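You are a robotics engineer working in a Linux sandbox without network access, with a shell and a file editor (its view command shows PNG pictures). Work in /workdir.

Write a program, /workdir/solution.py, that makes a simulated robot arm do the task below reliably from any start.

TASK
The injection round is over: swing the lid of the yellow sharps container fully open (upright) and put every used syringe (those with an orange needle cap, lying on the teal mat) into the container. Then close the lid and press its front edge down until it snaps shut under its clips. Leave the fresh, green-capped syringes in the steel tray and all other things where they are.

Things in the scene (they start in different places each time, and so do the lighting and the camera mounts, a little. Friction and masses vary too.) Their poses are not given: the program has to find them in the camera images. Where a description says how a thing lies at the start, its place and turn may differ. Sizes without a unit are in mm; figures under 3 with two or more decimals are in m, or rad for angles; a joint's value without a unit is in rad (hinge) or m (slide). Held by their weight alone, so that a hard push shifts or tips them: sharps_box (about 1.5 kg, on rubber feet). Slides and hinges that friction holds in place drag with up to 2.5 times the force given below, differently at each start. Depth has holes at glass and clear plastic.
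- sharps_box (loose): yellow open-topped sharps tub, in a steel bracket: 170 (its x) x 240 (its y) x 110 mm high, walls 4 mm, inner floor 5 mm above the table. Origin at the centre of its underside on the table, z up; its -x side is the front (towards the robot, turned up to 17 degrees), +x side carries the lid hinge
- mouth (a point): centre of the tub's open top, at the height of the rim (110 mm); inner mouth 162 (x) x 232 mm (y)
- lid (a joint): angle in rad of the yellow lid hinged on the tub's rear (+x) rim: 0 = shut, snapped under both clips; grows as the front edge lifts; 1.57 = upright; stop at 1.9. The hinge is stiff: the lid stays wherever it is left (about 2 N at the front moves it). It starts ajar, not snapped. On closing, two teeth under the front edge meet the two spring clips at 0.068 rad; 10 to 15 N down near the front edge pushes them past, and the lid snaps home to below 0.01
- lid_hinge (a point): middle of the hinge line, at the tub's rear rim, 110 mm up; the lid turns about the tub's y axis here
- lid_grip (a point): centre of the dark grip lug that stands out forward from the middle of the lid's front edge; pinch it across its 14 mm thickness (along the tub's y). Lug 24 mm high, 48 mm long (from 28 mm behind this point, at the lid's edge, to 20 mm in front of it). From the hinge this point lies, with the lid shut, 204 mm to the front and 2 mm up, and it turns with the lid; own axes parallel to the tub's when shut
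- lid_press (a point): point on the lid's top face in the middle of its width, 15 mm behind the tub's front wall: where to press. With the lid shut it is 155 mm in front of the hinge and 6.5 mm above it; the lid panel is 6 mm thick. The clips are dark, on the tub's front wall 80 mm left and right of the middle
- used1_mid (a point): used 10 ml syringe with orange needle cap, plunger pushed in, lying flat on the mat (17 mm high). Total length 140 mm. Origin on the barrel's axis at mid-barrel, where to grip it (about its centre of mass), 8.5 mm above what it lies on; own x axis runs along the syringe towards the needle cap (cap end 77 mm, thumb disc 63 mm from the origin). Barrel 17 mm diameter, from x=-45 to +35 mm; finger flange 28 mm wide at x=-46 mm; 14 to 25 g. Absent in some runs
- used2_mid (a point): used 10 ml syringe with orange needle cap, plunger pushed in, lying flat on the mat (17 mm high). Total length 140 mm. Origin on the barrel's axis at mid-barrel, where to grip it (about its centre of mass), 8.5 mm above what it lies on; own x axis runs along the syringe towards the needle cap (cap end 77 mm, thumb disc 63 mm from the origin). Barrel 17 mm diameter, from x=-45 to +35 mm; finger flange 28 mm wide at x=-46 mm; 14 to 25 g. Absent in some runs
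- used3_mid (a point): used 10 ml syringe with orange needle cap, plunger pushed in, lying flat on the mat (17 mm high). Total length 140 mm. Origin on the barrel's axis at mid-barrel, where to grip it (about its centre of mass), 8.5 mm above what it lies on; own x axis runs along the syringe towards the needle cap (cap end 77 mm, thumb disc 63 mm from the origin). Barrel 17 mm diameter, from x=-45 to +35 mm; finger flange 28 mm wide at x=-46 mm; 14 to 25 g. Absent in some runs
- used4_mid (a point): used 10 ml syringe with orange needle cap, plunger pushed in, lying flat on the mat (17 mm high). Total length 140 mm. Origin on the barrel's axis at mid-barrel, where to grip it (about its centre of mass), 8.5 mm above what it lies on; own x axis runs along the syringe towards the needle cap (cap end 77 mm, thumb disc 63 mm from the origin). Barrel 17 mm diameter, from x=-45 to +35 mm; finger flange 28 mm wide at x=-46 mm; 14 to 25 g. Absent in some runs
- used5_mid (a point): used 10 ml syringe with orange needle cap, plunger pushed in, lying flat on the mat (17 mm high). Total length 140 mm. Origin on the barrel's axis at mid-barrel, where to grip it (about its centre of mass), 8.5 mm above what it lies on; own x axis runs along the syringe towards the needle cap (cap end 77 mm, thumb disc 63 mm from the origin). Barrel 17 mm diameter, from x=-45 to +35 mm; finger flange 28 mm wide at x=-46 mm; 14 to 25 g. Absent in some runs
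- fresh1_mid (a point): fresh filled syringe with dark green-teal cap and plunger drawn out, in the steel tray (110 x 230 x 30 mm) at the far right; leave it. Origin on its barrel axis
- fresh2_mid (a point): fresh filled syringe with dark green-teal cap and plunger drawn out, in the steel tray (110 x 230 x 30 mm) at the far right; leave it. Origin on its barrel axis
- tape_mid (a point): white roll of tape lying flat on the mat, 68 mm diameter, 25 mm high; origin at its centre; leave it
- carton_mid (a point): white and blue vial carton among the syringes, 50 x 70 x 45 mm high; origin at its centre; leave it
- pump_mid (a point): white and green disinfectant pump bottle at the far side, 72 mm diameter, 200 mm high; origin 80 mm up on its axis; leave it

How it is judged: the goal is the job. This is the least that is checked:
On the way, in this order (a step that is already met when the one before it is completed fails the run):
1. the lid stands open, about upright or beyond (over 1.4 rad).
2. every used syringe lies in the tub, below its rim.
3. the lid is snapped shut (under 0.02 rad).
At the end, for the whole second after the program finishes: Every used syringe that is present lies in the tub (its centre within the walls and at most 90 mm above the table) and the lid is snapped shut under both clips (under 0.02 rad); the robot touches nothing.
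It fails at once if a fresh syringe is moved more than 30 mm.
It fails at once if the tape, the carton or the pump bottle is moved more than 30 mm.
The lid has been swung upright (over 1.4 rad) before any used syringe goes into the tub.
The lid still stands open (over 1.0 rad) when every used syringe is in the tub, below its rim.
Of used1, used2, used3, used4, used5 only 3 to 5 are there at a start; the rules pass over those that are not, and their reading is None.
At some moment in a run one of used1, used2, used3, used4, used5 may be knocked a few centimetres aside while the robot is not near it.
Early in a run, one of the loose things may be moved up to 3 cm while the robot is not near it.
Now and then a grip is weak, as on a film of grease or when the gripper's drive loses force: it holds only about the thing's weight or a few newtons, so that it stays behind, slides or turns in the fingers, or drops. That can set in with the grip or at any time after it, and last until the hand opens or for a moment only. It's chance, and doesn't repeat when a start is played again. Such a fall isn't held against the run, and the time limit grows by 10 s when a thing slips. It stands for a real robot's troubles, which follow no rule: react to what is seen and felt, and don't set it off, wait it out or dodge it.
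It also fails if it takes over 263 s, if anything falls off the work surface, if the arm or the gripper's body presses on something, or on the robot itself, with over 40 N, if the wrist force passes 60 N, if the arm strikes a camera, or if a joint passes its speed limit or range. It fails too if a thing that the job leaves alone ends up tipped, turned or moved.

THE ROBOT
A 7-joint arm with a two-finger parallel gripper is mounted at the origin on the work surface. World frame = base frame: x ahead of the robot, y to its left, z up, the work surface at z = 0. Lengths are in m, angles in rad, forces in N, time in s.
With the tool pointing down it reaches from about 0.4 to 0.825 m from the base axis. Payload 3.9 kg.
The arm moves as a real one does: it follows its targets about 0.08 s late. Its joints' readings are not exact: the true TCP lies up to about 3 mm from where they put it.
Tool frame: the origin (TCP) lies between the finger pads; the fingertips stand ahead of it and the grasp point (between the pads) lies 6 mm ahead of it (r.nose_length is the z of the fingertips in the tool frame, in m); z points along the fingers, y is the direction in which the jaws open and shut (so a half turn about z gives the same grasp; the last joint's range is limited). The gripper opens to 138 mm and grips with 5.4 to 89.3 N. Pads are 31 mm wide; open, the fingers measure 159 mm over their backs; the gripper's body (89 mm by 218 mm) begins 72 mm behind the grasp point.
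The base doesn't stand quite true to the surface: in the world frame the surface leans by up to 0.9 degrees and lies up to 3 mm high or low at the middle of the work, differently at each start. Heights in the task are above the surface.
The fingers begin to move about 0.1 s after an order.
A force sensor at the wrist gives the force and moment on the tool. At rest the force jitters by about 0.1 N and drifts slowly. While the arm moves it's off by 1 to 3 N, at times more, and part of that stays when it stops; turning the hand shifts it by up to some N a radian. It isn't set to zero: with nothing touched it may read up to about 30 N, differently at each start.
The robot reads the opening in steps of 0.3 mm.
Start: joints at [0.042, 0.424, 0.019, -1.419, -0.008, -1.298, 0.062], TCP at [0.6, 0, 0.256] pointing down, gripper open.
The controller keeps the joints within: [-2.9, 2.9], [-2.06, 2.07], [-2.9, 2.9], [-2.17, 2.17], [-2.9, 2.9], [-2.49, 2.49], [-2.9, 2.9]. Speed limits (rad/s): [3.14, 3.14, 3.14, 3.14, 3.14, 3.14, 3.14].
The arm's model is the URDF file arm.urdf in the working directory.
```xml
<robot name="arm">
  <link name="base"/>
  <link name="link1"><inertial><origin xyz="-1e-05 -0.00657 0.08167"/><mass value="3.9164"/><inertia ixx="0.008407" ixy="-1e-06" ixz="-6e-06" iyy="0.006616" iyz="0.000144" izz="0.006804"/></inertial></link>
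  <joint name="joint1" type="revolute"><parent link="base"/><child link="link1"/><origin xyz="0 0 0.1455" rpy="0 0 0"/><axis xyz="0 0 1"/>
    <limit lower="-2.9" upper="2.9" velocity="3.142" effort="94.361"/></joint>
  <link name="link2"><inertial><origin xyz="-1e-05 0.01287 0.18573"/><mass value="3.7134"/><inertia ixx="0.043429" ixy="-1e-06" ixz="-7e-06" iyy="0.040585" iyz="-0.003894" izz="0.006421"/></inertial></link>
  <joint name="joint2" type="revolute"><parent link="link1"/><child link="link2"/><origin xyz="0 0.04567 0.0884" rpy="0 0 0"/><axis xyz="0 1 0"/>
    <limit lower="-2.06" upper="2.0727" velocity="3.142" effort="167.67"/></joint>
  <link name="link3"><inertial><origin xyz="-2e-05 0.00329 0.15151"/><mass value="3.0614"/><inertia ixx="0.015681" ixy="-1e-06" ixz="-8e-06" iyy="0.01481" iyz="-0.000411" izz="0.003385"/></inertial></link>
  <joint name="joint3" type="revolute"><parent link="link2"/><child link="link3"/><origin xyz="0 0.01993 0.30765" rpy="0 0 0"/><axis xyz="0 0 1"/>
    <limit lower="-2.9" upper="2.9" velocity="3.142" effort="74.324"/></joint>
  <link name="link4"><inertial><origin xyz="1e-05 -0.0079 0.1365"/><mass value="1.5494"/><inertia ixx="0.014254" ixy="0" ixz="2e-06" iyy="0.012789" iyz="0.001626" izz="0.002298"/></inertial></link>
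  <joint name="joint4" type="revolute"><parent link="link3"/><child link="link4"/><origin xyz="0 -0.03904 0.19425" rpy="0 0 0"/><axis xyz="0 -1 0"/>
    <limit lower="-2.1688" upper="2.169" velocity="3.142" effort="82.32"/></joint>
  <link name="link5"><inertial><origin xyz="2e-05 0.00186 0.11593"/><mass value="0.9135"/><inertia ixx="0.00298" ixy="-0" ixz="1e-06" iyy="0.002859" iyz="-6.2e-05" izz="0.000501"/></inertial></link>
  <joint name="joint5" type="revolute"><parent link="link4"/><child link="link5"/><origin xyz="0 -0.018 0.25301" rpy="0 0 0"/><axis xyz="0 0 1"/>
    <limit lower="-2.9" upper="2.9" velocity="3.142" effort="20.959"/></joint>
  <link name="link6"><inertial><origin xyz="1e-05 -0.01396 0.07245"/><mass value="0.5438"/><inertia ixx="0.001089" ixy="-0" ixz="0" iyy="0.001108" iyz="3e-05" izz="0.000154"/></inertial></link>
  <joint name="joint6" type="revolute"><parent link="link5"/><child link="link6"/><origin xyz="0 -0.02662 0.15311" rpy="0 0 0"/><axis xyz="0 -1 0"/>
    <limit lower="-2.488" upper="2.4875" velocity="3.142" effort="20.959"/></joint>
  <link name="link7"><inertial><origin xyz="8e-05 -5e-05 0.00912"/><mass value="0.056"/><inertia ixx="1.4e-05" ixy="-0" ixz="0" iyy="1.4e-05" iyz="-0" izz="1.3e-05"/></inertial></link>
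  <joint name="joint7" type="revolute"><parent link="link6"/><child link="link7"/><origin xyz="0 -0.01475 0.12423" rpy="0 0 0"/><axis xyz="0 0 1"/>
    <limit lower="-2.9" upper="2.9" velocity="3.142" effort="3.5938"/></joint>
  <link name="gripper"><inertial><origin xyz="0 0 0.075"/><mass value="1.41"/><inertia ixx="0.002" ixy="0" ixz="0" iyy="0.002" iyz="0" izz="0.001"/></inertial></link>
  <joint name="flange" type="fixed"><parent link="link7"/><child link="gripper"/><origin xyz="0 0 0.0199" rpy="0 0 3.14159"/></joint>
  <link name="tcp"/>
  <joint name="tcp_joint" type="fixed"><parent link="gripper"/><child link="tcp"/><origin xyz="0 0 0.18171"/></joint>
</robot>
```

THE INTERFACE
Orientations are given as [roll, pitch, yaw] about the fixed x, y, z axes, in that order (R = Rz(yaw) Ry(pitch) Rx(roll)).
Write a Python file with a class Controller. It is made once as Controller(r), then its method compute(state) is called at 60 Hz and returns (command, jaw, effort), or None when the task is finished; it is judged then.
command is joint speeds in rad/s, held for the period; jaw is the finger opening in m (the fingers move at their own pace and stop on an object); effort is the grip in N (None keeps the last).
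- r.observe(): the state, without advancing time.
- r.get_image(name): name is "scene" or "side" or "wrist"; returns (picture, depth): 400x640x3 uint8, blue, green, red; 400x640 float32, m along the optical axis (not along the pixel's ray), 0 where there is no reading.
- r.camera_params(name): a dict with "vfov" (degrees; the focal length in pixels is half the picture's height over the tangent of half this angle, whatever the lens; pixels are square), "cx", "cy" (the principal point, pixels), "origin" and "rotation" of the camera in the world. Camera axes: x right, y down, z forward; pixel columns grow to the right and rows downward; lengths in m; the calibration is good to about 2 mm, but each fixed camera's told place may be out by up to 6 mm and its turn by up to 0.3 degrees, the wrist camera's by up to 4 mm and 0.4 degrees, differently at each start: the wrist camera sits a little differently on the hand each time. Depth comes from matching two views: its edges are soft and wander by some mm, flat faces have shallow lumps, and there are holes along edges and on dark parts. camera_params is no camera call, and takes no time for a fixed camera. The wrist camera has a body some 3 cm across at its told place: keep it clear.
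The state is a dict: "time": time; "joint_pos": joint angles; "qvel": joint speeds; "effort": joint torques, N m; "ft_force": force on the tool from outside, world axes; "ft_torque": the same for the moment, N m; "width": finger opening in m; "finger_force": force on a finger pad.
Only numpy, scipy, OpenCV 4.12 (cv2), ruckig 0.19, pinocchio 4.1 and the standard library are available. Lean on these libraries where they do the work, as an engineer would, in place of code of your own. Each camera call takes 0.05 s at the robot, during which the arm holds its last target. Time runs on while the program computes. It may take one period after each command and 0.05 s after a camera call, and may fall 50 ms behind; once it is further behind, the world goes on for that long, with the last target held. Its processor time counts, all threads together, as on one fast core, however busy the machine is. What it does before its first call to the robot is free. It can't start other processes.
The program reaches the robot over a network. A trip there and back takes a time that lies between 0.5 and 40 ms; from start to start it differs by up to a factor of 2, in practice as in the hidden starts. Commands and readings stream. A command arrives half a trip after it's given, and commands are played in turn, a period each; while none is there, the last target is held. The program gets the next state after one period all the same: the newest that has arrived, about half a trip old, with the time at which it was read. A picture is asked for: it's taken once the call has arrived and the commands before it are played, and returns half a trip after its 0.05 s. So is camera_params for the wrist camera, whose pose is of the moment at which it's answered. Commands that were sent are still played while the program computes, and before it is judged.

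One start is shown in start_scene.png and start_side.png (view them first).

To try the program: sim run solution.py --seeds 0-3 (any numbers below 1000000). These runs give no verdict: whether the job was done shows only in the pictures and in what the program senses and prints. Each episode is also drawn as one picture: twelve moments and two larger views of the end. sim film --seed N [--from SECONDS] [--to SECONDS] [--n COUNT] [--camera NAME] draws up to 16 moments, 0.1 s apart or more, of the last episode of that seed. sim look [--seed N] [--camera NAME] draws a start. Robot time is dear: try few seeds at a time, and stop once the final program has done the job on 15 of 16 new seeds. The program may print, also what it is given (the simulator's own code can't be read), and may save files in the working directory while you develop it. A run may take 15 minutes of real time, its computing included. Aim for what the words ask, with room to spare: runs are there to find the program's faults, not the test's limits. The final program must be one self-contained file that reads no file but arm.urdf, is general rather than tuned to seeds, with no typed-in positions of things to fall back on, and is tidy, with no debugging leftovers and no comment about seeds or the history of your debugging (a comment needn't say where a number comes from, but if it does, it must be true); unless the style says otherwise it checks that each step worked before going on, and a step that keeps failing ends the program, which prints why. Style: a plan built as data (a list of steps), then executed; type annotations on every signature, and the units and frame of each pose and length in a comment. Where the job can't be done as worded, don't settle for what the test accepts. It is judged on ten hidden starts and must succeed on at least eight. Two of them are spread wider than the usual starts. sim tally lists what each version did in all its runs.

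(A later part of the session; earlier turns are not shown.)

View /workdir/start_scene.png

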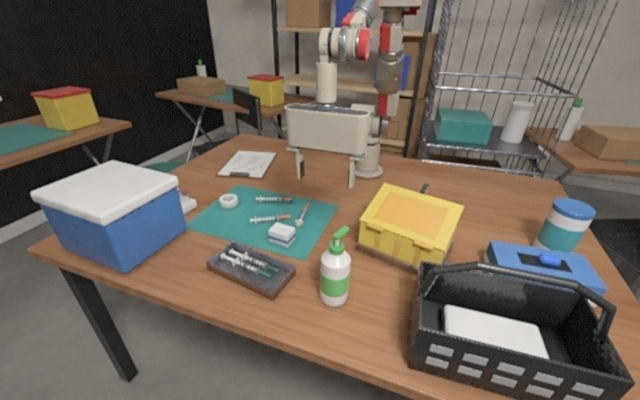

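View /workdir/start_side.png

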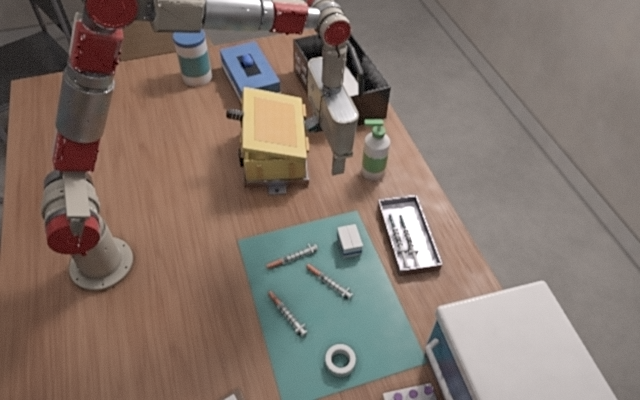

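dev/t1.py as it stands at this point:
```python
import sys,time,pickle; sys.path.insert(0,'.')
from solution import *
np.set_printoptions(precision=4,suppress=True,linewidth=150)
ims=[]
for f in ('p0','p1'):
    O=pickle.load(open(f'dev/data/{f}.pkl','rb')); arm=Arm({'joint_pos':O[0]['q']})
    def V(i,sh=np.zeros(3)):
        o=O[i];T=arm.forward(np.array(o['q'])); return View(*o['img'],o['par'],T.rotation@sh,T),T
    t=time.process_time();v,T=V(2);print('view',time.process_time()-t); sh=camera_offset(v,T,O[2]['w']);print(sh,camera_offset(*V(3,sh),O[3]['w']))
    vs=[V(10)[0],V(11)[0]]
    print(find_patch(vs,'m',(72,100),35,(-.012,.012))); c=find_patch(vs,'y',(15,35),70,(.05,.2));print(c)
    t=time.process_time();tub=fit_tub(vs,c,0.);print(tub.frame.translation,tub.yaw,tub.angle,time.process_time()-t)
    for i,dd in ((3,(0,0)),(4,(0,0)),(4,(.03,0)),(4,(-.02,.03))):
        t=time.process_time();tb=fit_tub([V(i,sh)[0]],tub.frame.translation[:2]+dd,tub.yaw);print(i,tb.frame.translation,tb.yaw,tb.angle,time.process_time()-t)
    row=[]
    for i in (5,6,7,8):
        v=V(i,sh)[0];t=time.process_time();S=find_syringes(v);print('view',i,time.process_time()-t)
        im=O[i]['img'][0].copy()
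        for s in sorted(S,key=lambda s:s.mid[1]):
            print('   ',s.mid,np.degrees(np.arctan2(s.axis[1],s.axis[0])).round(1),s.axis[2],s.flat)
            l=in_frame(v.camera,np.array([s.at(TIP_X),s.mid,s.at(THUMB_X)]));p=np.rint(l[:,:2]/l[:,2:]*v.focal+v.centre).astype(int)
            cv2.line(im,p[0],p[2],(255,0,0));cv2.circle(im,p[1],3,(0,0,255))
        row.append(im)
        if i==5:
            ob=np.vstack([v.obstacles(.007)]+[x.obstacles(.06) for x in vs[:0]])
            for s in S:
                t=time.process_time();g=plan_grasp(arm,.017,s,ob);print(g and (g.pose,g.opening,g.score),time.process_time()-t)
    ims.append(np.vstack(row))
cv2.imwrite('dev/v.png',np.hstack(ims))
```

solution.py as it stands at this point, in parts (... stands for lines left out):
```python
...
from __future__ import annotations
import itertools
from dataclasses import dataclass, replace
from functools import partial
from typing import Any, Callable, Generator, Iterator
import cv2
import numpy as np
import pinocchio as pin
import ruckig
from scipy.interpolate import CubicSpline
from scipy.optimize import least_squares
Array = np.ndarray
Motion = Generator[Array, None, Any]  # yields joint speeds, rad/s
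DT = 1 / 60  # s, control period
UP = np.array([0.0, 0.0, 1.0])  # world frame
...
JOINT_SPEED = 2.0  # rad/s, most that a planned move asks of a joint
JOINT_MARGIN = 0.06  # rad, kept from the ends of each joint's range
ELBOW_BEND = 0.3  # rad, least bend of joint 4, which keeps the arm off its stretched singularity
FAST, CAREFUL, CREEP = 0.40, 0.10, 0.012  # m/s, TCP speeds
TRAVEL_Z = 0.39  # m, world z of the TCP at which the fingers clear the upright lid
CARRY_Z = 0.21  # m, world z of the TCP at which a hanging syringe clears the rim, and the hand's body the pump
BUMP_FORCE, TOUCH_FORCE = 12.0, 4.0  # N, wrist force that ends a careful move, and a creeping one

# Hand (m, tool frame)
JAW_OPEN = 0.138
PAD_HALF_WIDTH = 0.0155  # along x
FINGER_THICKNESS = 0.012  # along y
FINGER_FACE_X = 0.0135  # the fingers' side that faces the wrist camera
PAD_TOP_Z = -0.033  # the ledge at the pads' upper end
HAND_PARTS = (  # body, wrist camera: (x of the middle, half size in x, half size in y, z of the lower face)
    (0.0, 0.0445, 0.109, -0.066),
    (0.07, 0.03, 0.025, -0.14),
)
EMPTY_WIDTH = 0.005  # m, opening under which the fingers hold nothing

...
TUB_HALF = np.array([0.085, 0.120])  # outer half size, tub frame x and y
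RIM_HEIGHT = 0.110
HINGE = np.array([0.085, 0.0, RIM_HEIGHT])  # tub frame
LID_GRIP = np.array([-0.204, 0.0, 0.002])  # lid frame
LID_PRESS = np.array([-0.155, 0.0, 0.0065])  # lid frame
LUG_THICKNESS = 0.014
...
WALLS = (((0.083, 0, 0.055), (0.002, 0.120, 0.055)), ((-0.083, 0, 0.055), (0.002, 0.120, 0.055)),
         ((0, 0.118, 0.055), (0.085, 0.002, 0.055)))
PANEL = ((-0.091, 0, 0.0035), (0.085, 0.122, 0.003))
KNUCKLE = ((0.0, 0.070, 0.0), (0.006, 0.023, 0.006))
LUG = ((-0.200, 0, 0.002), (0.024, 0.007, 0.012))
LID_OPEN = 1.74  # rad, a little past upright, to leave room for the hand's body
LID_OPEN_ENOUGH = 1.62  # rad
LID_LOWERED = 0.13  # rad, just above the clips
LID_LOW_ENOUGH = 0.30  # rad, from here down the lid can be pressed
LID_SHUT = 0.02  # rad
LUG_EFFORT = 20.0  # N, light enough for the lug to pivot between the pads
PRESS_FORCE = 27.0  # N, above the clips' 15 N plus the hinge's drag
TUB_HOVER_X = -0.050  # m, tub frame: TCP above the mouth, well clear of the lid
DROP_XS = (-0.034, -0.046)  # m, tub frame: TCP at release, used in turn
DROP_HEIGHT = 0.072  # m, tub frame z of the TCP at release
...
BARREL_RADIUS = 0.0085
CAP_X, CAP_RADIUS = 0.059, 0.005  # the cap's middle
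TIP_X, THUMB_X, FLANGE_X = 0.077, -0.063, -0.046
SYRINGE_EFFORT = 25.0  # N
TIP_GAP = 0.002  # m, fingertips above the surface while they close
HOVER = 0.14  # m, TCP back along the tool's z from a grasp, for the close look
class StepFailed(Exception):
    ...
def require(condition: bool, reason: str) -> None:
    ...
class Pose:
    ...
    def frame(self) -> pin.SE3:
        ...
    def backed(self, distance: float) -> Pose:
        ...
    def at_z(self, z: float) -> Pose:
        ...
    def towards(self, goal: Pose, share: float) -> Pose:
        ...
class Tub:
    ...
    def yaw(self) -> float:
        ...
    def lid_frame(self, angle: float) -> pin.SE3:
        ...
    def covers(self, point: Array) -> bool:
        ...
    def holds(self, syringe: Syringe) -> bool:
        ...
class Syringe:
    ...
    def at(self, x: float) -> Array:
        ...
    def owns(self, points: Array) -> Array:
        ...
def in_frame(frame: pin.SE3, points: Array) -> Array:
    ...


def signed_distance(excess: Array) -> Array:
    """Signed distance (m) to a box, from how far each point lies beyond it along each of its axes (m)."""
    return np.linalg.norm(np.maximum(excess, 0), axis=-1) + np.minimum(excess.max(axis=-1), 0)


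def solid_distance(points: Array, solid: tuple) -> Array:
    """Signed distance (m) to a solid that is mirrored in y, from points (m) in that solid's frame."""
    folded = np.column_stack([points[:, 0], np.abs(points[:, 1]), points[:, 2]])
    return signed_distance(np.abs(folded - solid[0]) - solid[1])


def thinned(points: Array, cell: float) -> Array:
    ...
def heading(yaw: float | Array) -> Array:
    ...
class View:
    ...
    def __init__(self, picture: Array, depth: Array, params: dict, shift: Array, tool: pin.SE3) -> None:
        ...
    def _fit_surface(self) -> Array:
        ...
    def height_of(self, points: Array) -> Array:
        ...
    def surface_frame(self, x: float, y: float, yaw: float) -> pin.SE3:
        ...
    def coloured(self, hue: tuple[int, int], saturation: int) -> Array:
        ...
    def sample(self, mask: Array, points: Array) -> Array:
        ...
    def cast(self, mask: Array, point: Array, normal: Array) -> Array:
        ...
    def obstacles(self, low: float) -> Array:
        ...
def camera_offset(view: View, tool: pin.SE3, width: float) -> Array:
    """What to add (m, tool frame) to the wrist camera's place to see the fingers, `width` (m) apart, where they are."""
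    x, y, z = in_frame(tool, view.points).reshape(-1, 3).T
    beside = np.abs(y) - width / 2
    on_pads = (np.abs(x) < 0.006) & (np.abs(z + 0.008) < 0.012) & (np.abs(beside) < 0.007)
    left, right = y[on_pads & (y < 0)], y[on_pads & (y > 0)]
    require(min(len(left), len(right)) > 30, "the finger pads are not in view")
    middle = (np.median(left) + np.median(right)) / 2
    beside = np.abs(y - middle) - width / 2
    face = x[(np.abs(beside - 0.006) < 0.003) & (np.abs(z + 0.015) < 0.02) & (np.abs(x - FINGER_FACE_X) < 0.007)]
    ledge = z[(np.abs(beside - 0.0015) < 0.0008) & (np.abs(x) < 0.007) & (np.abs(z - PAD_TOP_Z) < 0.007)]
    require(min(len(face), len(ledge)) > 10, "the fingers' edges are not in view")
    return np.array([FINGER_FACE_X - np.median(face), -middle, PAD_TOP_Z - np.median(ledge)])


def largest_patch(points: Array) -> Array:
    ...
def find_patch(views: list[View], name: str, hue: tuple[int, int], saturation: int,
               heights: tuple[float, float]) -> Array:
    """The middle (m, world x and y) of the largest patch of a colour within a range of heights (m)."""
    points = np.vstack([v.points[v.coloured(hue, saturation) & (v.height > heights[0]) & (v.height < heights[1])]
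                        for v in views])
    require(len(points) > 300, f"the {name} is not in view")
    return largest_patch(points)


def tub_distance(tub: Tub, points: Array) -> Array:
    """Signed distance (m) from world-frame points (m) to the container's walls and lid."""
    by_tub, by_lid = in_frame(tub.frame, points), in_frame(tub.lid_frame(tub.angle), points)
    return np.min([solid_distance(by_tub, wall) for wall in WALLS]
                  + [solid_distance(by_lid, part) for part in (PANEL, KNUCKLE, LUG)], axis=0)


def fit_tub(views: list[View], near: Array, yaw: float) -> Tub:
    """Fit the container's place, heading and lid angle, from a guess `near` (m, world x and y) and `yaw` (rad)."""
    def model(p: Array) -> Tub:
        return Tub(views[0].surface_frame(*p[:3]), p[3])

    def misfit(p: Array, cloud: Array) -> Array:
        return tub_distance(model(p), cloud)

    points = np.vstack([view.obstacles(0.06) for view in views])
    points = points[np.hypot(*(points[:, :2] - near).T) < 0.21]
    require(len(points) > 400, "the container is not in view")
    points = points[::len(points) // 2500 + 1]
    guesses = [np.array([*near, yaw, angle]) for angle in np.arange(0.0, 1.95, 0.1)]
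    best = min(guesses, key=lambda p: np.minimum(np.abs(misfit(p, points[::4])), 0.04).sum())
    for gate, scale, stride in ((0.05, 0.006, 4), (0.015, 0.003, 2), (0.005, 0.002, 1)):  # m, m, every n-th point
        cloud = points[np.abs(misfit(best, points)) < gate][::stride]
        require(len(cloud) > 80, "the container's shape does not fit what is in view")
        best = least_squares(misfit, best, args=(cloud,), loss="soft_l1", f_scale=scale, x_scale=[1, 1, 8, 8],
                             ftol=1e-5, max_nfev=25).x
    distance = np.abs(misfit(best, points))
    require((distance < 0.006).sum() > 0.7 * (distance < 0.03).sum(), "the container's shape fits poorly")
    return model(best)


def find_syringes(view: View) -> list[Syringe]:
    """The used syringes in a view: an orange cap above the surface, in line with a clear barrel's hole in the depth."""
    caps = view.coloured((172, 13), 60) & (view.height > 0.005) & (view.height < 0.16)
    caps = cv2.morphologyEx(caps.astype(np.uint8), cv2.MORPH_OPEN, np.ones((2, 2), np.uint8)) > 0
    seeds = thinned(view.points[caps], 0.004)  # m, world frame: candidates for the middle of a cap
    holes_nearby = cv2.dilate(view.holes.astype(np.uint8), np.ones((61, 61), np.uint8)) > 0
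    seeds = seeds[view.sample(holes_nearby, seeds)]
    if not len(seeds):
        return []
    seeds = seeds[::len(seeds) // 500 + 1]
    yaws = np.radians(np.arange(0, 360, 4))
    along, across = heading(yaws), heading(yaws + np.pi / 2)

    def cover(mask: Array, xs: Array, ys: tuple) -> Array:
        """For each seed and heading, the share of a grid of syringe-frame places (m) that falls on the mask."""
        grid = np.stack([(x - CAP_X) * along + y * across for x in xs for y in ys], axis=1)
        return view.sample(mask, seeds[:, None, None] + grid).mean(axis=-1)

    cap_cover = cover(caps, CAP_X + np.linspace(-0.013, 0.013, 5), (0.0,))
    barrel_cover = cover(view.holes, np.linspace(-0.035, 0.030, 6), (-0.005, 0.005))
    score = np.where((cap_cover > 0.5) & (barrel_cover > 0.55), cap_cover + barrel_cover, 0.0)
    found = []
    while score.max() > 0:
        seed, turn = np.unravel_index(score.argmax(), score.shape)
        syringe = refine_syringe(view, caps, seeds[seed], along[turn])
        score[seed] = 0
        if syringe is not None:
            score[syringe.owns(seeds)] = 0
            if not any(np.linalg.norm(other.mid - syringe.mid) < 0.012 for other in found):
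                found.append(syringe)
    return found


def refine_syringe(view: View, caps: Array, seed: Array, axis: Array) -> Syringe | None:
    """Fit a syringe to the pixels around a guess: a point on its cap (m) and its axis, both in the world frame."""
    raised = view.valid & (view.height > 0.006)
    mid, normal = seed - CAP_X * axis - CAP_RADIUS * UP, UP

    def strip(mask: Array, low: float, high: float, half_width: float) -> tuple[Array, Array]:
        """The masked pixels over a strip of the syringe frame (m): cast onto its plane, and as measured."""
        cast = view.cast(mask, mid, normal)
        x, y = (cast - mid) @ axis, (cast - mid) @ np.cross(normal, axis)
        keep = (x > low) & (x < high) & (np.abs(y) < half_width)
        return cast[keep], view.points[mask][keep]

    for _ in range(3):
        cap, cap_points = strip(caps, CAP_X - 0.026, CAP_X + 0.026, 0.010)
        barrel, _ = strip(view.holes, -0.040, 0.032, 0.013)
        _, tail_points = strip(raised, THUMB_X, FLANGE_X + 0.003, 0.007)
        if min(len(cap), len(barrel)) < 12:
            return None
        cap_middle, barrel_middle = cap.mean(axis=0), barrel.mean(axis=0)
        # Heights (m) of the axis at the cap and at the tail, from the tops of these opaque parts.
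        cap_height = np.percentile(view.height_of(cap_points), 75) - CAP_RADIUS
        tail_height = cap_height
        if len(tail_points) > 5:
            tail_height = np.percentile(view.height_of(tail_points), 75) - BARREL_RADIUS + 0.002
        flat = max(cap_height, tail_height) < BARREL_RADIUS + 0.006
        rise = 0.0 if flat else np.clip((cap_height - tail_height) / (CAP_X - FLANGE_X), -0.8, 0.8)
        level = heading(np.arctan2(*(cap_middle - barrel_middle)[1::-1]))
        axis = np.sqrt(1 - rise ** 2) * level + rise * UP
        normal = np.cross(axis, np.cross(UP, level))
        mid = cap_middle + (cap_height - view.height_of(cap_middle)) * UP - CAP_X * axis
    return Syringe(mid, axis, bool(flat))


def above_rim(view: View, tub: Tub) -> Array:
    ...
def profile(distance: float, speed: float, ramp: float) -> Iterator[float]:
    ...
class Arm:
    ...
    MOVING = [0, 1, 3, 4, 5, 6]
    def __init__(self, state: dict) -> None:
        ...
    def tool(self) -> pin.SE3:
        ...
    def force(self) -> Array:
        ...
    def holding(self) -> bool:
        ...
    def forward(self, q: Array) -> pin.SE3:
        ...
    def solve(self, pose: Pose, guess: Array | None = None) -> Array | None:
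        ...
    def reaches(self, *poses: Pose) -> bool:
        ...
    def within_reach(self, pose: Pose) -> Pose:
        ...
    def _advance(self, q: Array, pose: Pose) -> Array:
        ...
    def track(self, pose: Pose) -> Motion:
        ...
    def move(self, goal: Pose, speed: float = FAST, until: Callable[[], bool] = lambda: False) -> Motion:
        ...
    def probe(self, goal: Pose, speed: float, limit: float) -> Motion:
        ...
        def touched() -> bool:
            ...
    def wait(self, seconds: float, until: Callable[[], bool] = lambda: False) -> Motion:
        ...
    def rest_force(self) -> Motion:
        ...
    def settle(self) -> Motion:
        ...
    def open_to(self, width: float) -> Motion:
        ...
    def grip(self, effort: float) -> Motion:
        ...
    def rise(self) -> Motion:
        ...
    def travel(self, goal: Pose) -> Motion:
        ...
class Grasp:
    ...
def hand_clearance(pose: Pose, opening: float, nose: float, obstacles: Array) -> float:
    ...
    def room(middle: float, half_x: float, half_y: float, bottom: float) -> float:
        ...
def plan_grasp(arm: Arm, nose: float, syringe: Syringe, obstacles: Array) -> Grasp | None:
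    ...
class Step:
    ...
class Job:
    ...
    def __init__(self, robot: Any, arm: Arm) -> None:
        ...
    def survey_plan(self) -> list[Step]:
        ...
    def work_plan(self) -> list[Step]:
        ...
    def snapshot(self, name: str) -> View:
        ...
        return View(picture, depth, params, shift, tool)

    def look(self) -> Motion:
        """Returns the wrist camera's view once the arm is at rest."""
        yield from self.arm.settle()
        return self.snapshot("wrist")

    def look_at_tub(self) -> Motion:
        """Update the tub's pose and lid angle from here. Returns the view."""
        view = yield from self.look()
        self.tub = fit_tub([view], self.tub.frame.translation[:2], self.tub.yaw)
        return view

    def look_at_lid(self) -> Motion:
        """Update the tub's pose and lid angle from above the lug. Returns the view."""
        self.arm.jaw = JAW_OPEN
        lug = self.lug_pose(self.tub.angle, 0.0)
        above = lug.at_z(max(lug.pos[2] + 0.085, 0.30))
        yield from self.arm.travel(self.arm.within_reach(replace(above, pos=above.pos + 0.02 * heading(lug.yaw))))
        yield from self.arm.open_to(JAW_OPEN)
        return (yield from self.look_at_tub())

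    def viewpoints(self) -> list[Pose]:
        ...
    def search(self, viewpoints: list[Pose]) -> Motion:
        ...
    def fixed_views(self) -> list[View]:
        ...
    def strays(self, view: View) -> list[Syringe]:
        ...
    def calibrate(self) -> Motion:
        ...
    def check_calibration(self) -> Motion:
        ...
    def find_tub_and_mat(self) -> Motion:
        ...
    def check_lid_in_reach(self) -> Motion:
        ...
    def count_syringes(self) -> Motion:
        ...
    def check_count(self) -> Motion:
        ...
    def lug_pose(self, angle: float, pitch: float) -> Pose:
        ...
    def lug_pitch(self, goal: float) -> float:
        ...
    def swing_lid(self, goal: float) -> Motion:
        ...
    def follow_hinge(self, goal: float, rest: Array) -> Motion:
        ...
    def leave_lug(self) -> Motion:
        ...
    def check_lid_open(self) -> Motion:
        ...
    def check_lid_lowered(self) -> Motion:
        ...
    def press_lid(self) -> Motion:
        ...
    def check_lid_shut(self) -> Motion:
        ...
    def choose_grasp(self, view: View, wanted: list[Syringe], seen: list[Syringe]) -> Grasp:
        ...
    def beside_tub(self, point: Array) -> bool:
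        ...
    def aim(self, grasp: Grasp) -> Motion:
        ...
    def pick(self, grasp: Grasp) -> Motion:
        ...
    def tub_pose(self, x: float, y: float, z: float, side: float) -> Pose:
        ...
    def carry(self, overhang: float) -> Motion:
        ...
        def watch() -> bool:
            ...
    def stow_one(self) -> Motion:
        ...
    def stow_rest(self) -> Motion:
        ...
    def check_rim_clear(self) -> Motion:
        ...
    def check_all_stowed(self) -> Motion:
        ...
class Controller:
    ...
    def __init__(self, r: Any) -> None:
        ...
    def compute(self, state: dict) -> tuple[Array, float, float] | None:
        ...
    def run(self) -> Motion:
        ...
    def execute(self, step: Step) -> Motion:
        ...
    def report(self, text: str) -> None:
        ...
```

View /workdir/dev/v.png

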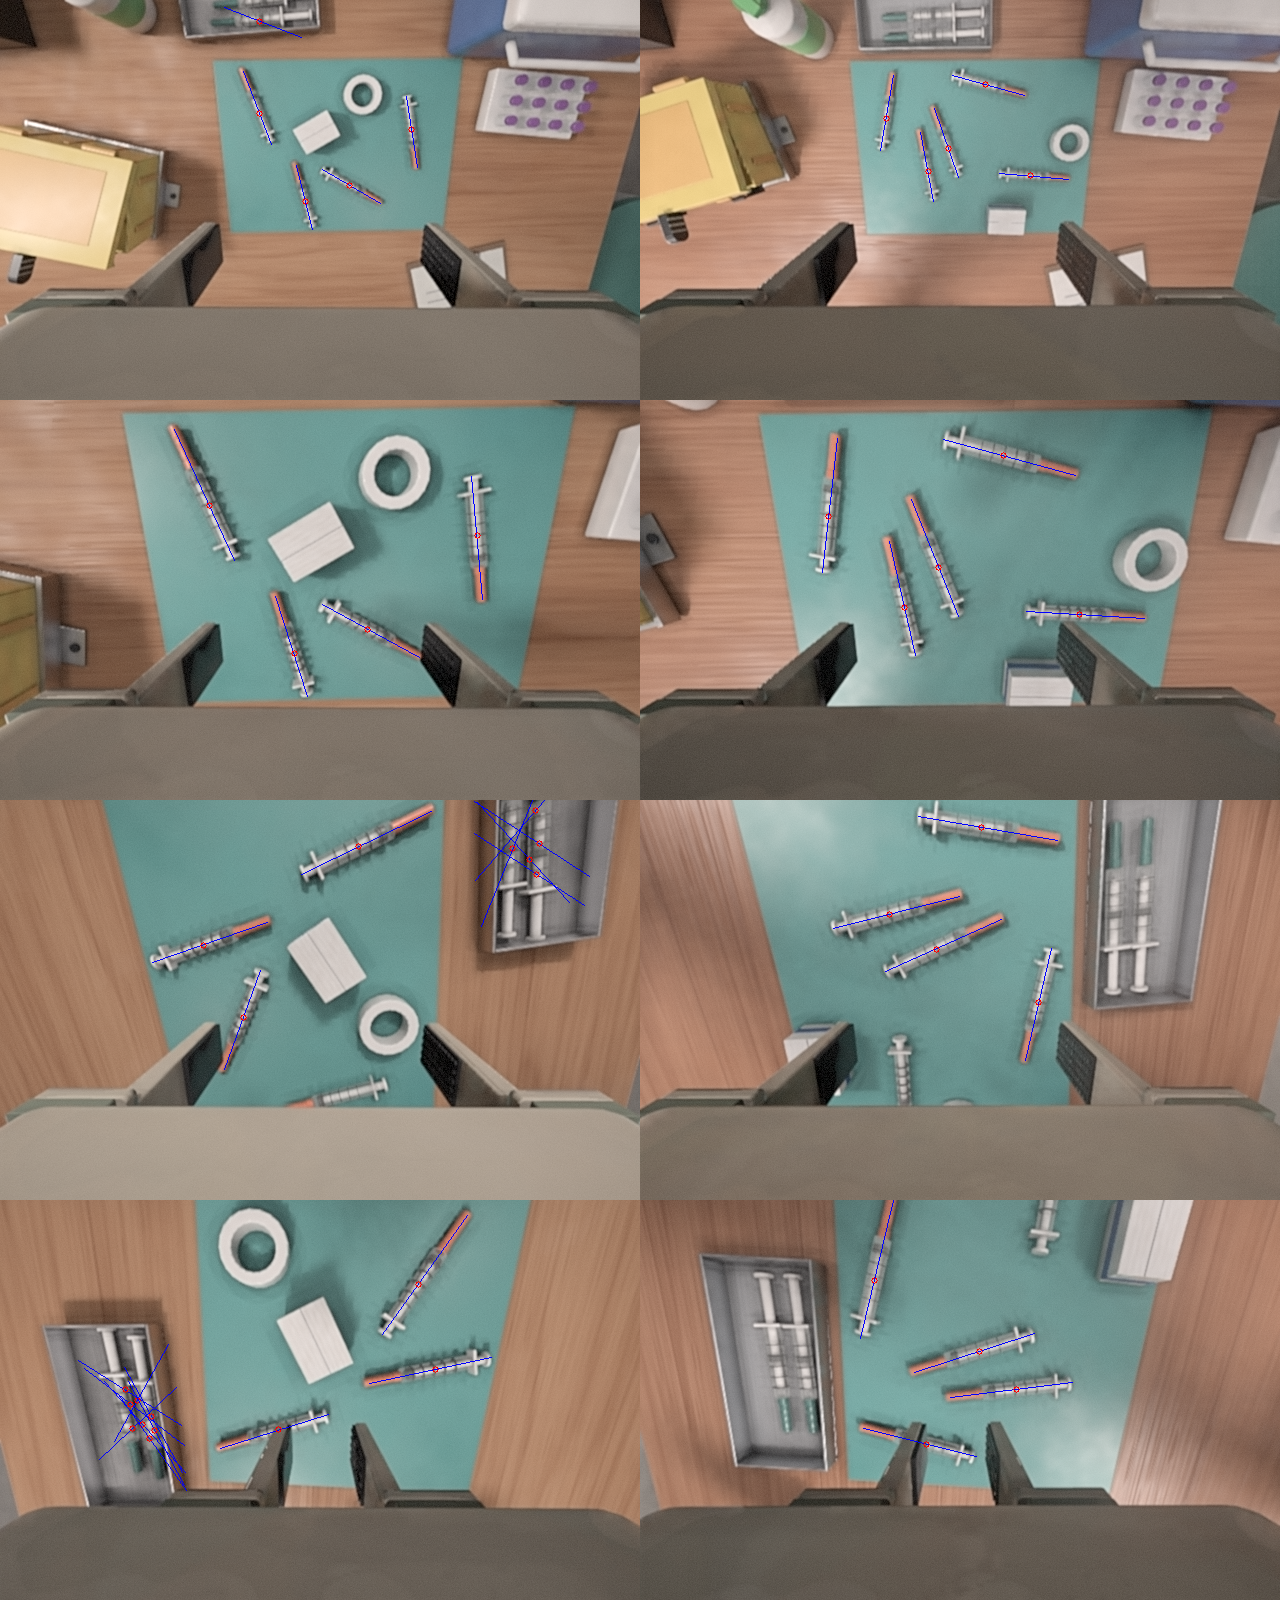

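```bash
cd /workdir; cat > dev/ed.py <<'E'
def edit(*pairs,path='solution.py'):
    s=open(path).read()
    for a,b in pairs:
        assert s.count(a)==1,(s.count(a),a)
        s=s.replace(a,b)
    open(path,'w').write(s)
E
cat > /tmp/e.py <<'E'
import sys; sys.path.insert(0,'dev')
from ed import edit
edit(
("FINGER_FACE_X = 0.0135  # the fingers' side that faces the wrist camera\n",""),
("np.abs(x - FINGER_FACE_X) < 0.007","np.abs(x - PAD_HALF_WIDTH) < 0.008"),
("np.array([FINGER_FACE_X - np","np.array([PAD_HALF_WIDTH - np"),
('''def solid_distance(points: Array, solid: tuple) -> Array:
    """Signed distance (m) to a solid that is mirrored in y, from points (m) in that solid's frame."""''',
'''def solid_distance(points: Array, solid: tuple, shrink: float = 0.0) -> Array:
    """Signed distance (m) to a solid, mirrored in y and shrunk by `shrink` (m), from points (m) in its frame."""'''),
("np.abs(folded - solid[0]) - solid[1])","np.abs(folded - solid[0]) - np.maximum(np.subtract(solid[1], shrink), 0))"),
('''def tub_distance(tub: Tub, points: Array) -> Array:
    """Signed distance (m) from world-frame points (m) to the container's walls and lid."""''',
'''def tub_distance(tub: Tub, points: Array, shrink: float) -> Array:
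    """Signed distance (m) from world-frame points (m) to the container's walls and lid, shrunk by `shrink` (m)."""'''),
("solid_distance(by_tub, wall)","solid_distance(by_tub, wall, shrink)"),("solid_distance(by_lid, part)","solid_distance(by_lid, part, shrink)"),
('''    def misfit(p: Array, cloud: Array) -> Array:
        return tub_distance(model(p), cloud)

    points = np.vstack([view.obstacles(0.06) for view in views])
    points = points[np.hypot(*(points[:, :2] - near).T) < 0.21]
    require(len(points) > 400, "the container is not in view")
    points = points[::len(points) // 2500 + 1]
''','''    def misfit(p: Array, which: Array | slice, sink: float) -> Array:
        # Points sunk into walls that are shrunk to sheets cannot settle on a wall's hidden face.
        return tub_distance(model(p), points[which] + sink * sights[which], sink)

    clouds = [view.obstacles(0.06) for view in views]
    points = np.vstack(clouds)  # m, world frame
    sights = np.vstack([cloud - view.camera.translation for cloud, view in zip(clouds, views)])
    sights /= np.linalg.norm(sights, axis=1, keepdims=True)
    close = np.flatnonzero(np.hypot(*(points[:, :2] - near).T) < 0.21)
    require(len(close) > 400, "the container is not in view")
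    close = close[::len(close) // 2500 + 1]
'''),
('''misfit(p, points[::4])), 0.04).sum())
    for gate, scale, stride in ((0.05, 0.006, 4), (0.015, 0.003, 2), (0.005, 0.002, 1)):  # m, m, every n-th point
        cloud = points[np.abs(misfit(best, points)) < gate][::stride]
        require(len(cloud) > 80, "the container's shape does not fit what is in view")
        best = least_squares(misfit, best, args=(cloud,), loss="soft_l1", f_scale=scale, x_scale=[1, 1, 8, 8],
                             ftol=1e-5, max_nfev=25).x
    distance = np.abs(misfit(best, points))
''','''misfit(p, close[::4], 0.003)), 0.04).sum())
    for gate, sink, stride in ((0.05, 0.003, 4), (0.015, 0.003, 2), (0.005, 0.0, 1)):  # m, m, every n-th point
        which = close[np.abs(misfit(best, close, sink)) < gate][::stride]
        require(len(which) > 80, "the container's shape does not fit what is in view")
        best = least_squares(misfit, best, args=(which, sink), loss="soft_l1", f_scale=0.0015 + 0.1 * gate,
                             x_scale=[1, 1, 8, 8], ftol=1e-5, max_nfev=25).x
    distance = np.abs(misfit(best, close, 0.0))
'''),
("which: Array | slice","which: Array"),
("    caps = view.coloured((172, 13), 60) & (view.height > 0.005) & (view.height < 0.16)\n",
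"""    brightness = view.hsv[..., 2]
    caps = (view.coloured((172, 13), 60) & (view.height > 0.005) & (view.height < 0.16)
            & (brightness > 0.7 * np.median(brightness[view.valid])))
"""),
("seeds = thinned(view.points[caps], 0.004)","seeds = thinned(view.points[caps & view.valid], 0.004)"),
("cap, cap_points = strip(caps,","cap, cap_points = strip(caps & view.valid,"),
('''    score = np.where((cap_cover > 0.5) & (barrel_cover > 0.55), cap_cover + barrel_cover, 0.0)
''','''    past_tip = cover(caps, TIP_X + np.array([0.012, 0.022]), (0.0,))
    score = np.where((cap_cover > 0.5) & (barrel_cover > 0.55), cap_cover + barrel_cover - 0.3 * past_tip, 0.0)
'''),
("    return Syringe(mid, axis, bool(flat))\n",'''    # The wood mirrored in the steel tray is orange too: insist on a slim cap, and on a barrel in line with it.
    cap_spread = np.std((cap_points - mid) @ normal)  # m
    barrel_spread = np.std((barrel - mid) @ axis)  # m
    on_barrel = view.sample(view.holes, mid + np.linspace(-0.036, 0.030, 12)[:, None] * axis).mean()
    if cap_spread > 0.004 or barrel_spread < 0.014 or on_barrel < 0.65:
        return None
    return Syringe(mid, axis, bool(flat))
'''),
)
E
python /tmp/e.py; export OMP_NUM_THREADS=1 OPENBLAS_NUM_THREADS=1; python dev/t1.py | grep -v Pose; echo NOBRIGHT; mkdir -p /tmp/x; sed 's/brightness > 0.7/brightness > 0.0/' solution.py > /tmp/x/solution.py; sed "s#insert(0,'.')#insert(0,'/tmp/x')#" dev/t1.py > /tmp/x/t.py; python /tmp/x/t.py | grep '^    \[ 0.7'
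cat > dev/hooks.py <<'E'

# ---- development hooks
import pickle as _pk, os as _os, time as _tm
np.set_printoptions(precision=4, suppress=True, linewidth=160)
_L = dict(views=[], log=[])
def _wrap(cls, name, show):
    f = getattr(cls, name)
    def g(self, *a, **k):
        out = yield from f(self, *a, **k)
        show(self, out, *a); return out
    setattr(cls, name, g)
_t = lambda arm: '   %6.1f' % arm.state['time']
_wrap(Job, 'look_at_tub', lambda s, o: print(_t(s.arm), 'tub', s.tub.frame.translation, '%.3f lid %.3f' % (s.tub.yaw, s.tub.angle)))
_wrap(Job, 'calibrate', lambda s, o: print('shift', s.camera_shift))
_wrap(Job, 'aim', lambda s, o, g: print(_t(s.arm), 'grasp', o.pose.pos, '%.2f %.2f open %.3f score %.4f' % (o.pose.yaw, o.pose.pitch, o.opening, o.score), o.syringe.flat))
_wrap(Arm, 'probe', lambda s, o, g, sp, l: o and print(_t(s), 'touch', l, 'above goal %.4f' % (s.pose.pos[2] - g.pos[2])))
_wrap(Arm, 'grip', lambda s, o, e: print(_t(s), 'grip', s.state['width'], s.state['finger_force']))
_snap = Job.snapshot
def _snapshot(self, name):
    picture, depth = self.robot.get_image(name)
    params, tool = self.robot.camera_params(name), self.arm.tool
    shift = tool.rotation @ self.camera_shift if name == "wrist" else np.zeros(3)
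    _L['views'].append(dict(name=name, img=(picture, depth), par=params, shift=shift, tool=tool.homogeneous, t=self.arm.state['time'], tub=(self.tub.frame.homogeneous, self.tub.angle) if hasattr(self, 'tub') else None))
    return View(picture, depth, params, shift, tool)
Job.snapshot = _snapshot
_comp = Controller.compute
def _compute(self, st):
    out = _comp(self, st); a = self.arm
    _L['log'].append([st['time'], *a.pose.pos, *a.tool.translation, *st['ft_force'], st['width'], st['finger_force'], *(a.q - st['joint_pos'])])
    if out is None:
        n = 'dev/data/r%d_%d.pkl' % (_tm.time() % 100000, abs(_L['log'][0][7]) * 1000); _pk.dump(_L, open(n, 'wb')); print('saved', n)
    return out
Controller.compute = _compute
E
cat solution.py dev/hooks.py > dev/dbg.py; time sim run dev/dbg.py --seeds 1
```

```text
view 0.049509862000000016
[0.0042 0.0005 0.0002] [ 0.     -0.0007 -0.0002]
[ 0.5192 -0.2526]
[0.4545 0.2278]
[0.4678 0.223  0.004 ] -0.2533010357336722 0.31261706739793965 0.13088552399999998
3 [ 0.4671  0.2135 -0.001 ] -0.24299539615230845 0.30076730299716037 0.16918817200000003
4 [ 0.4671  0.2149 -0.0007] -0.24436289227653243 0.2998051222344146 0.11659630399999998
4 [ 0.4671  0.2149 -0.0007] -0.24436289229981495 0.2998051222358463 0.11988326900000001
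4 [ 0.4671  0.2149 -0.0007] -0.24436289228077476 0.2998051222297558 0.12568473000000013
view 5 1.2175778629999998
    [ 0.449  -0.2853  0.004 ] -120.2 0.0 True
    [ 0.4153 -0.1961  0.0047] 13.5 0.0 True
    [ 0.592  -0.1118  0.0045] 19.1 0.0 True
view 6 1.18875214
    [ 0.5592 -0.4022  0.0032] -166.9 0.0 True
    [ 0.4179 -0.1937  0.0048] 14.3 0.0 True
    [ 0.5946 -0.1089  0.0053] 20.0 0.0 True
view 7 1.0270930380000003
    [ 0.5722 -0.3985  0.0032] -169.8 0.0 True
    [ 0.4197 -0.1926  0.0048] 13.9 0.0 True
    [ 0.5964 -0.1078  0.0061] 19.6 0.0 True
view 8 0.13518115400000053
    [ 0.4492 -0.2829  0.0045] -120.9 0.0 True
    [ 0.4171 -0.1936  0.0056] 16.1 0.0 True
    [ 0.7433 -0.1189  0.0079] -106.7 0.08967234084692605 False
    [ 0.5941 -0.109   0.0056] 22.1 0.0 True
    [ 0.7462 -0.0973  0.0056] -110.9 0.12293761091893707 False
view 0.022106738000000625
[0.0025 0.003  0.0018] [-0.0001 -0.0001  0.0002]
[ 0.5273 -0.2573]
[0.5194 0.2324]
[ 0.5284  0.2416 -0.0008] 0.25372979940616114 0.1846024628766144 0.1074267149999999
3 [ 0.528   0.246  -0.0015] 0.27245089047505017 0.19242167094755144 0.12503639999999994
4 [ 0.5281  0.2468 -0.0018] 0.2701665617298674 0.1928230973865434 0.11255922099999971
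4 [ 0.5281  0.2468 -0.0018] 0.270166555476605 0.19282309762669742 0.11780724399999976
4 [ 0.5281  0.2468 -0.0018] 0.26979145991245473 0.19260402704556495 0.10857060100000027
view 5 2.4622982429999993
    [ 0.4695 -0.3706  0.0093] -94.8 0.0 True
    [ 0.6404 -0.2763  0.0068] -104.6 0.0 True
    [ 0.5254 -0.2069  0.0075] 19.2 0.0 True
view 6 0.13357762500000092
    [ 0.4711 -0.3705  0.0093] -93.9 0.0 True
    [ 0.6421 -0.2747  0.0064] -103.8 0.0 True
    [ 0.5278 -0.2054  0.0072] 20.4 0.0 True
    [ 0.4809 -0.165   0.0079] 9.6 0.0 True
    [ 0.5827 -0.0891  0.0063] -13.1 0.0 True
view 7 0.11044437299999998
    [ 0.6414 -0.2767  0.0066] -102.1 0.0 True
    [ 0.528  -0.2066  0.0071] 19.9 0.0 True
    [ 0.4817 -0.1664  0.0079] 9.7 0.0 True
    [ 0.584  -0.0911  0.0058] -12.7 0.0 True
view 8 0.5356191480000003
    [ 0.6447 -0.272   0.0069] -104.4 0.0 True
    [ 0.5292 -0.2063  0.0077] 21.8 0.0 True
    [ 0.4825 -0.1659  0.008 ] 11.3 0.0 True
NOBRIGHT
seed 1: stopped at 209.34 s: the program stopped with an error, or used up its computing time (209.34 s, 34.31 s of it while the program computed)
  peaks (forces smoothed over 0.04 s; joint_speed as a share of its limit): {'wrist_N': 26.51, 'joint_speed': 0.64}
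  printed:
    Traceback (most recent call last):
      File "/workdir/dev/dbg.py", line 1050, in _compute
        n = 'dev/data/r%d_%d.pkl' % (_tm.time() % 100000, abs(_L['log'][0][7]) * 1000); _pk.dump(_L, open(n, 'wb')); print('saved', n)
                                                                                        ~~~~~~~~^^^^^^^^^^^^^^^^^^^
    OSError: [Errno 27] File too large
    shift [0.0025 0.003  0.0017]
    [   0.8 s] calibrate the wrist camera: ok
    [   3.2 s] find the container and the mat: ok
    [   6.6 s] count the used syringes: ok
         10.2 tub [ 0.5278  0.2457 -0.0016] 0.266 lid 0.191
         11.5 tub [ 0.5279  0.2467 -0.0014] 0.269 lid 0.192
         15.0 grip 0.013886 19.99984885833328
         21.3 tub [ 0.5249  0.2451 -0.001 ] 0.276 lid 1.726
    [  21.3 s] open the lid: ok
         27.8 grasp [ 0.4815 -0.1648  0.0186] 0.17 0.00 open 0.041 score 0.0080 True
         33.7 touch 4.0 above goal 0.0067
         34.4 grip 0.016506000000000003 28.227285338798538
         39.9 tub [ 0.526   0.2458 -0.002 ] 0.277 lid 1.757
         45.3 tub [ 0.5262  0.2467 -0.0013] 0.279 lid 1.762
    [  45.3 s] stow syringe 1 of 4: ok
         53.3 grasp [ 0.5269 -0.2059  0.0179] 0.35 0.00 open 0.041 score 0.0080 True
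         59.1 touch 4.0 above goal 0.0068
         59.8 grip 0.016506000000000003 27.396077575631352
         65.0 tub [ 0.5242  0.2454 -0.0022] 0.280 lid 1.755
         70.6 tub [ 0.5237  0.2449 -0.002 ] 0.279 lid 1.758
    [  70.6 s] stow syringe 2 of 4: ok
         77.3 grasp [ 0.6414 -0.2773  0.0175] 1.36 0.00 open 0.041 score 0.0080 True
         83.2 touch 4.0 above goal 0.0055
         83.9 grip 0.016506000000000003 26.337464056632598
         89.3 tub [ 0.5242  0.2457 -0.0022] 0.279 lid 1.755
         94.6 tub [ 0.5233  0.2466 -0.0021] 0.282 lid 1.757
    [  94.6 s] stow syringe 3 of 4: ok
        103.0 grasp [ 0.4698 -0.3694  0.0196] 1.53 0.00 open 0.041 score 0.0080 True
        108.3 touch 4.0 above goal 0.0060
        109.0 grip 0.016506000000000003 25.083455636613508
        114.9 tub [ 0.5245  0.2454 -0.0021] 0.279 lid 1.755
        120.1 tub [ 0.5237  0.245  -0.0023] 0.279 lid 1.756
    [ 120.1 s] stow syringe 4 of 4: ok
        128.5 grasp [ 0.5572 -0.0216  0.0152] 0.06 0.00 open 0.041 score 0.0073 True
        134.3 touch 4.0 above goal 0.0088
        134.9 grip 0.016506000000000003 25.073465832839226
        140.4 tub [ 0.5259  0.2451 -0.0021] 0.278 lid 1.757
        146.0 tub [ 0.5263  0.2454 -0.0019] 0.275 lid 1.759
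        177.3 tub [ 0.5261  0.2456 -0.0019] 0.276 lid 1.758
    [ 177.3 s] stow any that is left: ok
        187.6 tub [ 0.5252  0.2443 -0.0011] 0.278 lid 1.725
        188.9 tub [ 0.5246  0.2451 -0.0011] 0.278 lid 1.734
        192.0 grip 0.013886 20.000485421041958
        198.7 tub [ 0.5273  0.2481 -0.0016] 0.268 lid 0.157
    [ 198.7 s] lower the lid: ok
        208.9 tub [ 0.5265  0.2472 -0.0017] 0.279 lid 0.002
    [ 208.9 s] press the lid shut: ok
    [ 208.9 s] done: 5 syringes stowed, lid at 0.002 rad
seed 1 drawn, picture: /workdir/pics/film_4_1.png
1 run

real	4m20.256s
user	0m0.019s
sys	0m0.012s
```

View /workdir/pics/film_4_1.png

```bash
cd /workdir; ls -la dev/data; wc -l solution.py; rm -f dev/data/r*.pkl
```

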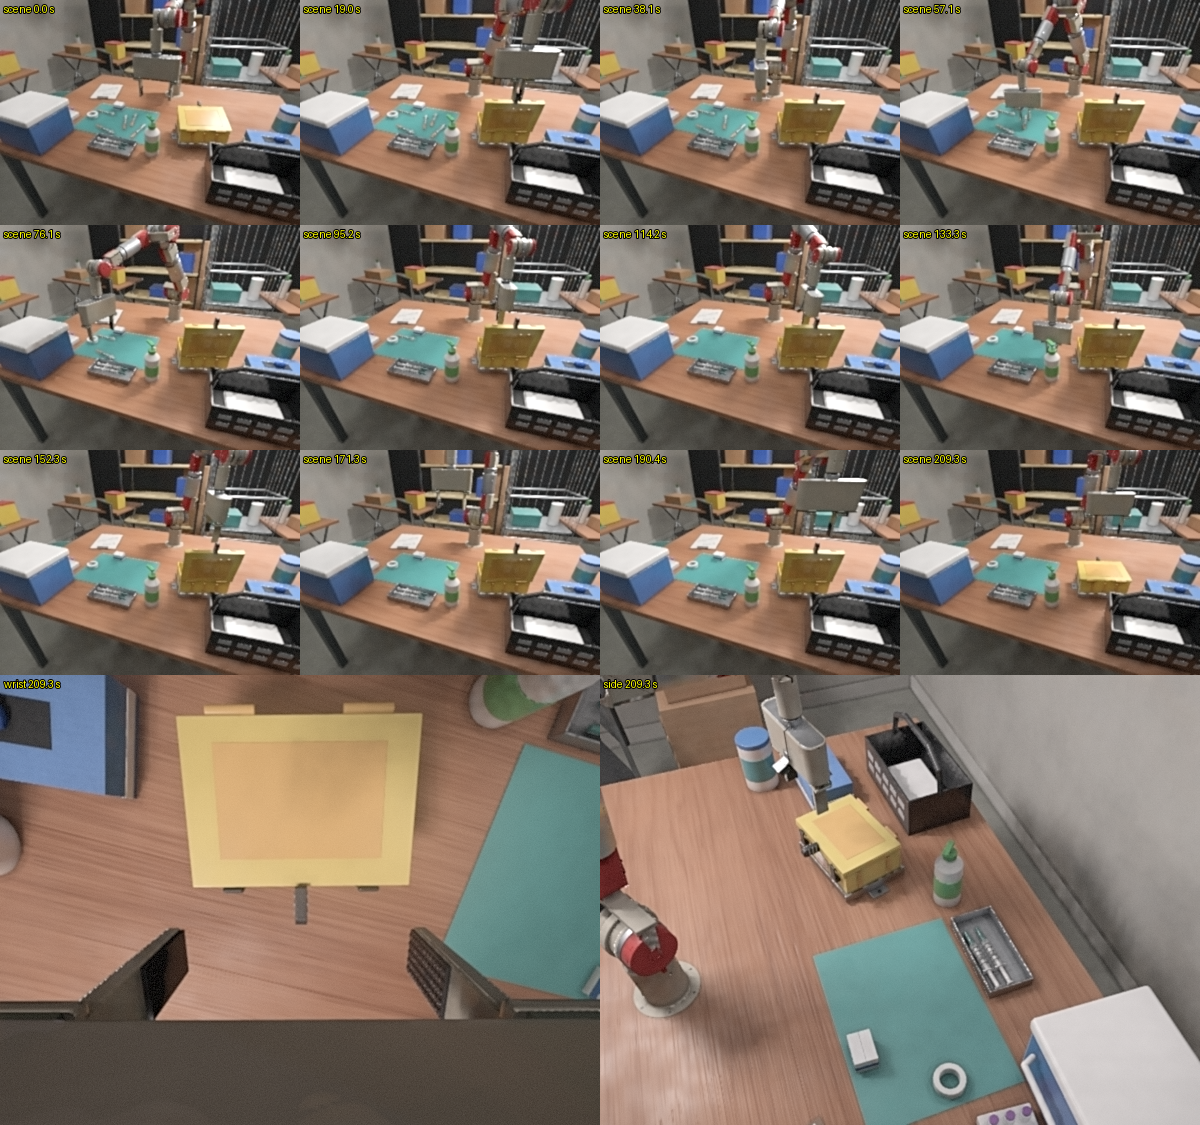

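```text
total 112812
drwxr-xr-x 2 agent agent     4096 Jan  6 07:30 .
drwxr-xr-x 3 agent agent     4096 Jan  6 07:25 ..
-rw-r--r-- 1 agent agent 21508195 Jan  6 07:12 p0.pkl
-rw-r--r-- 1 agent agent 21508195 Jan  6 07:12 p1.pkl
-rw-r--r-- 1 agent agent  5376983 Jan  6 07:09 probe.pkl
-rw-r--r-- 1 agent agent 67108864 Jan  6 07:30 r20606_604.pkl
1019 solution.py
```

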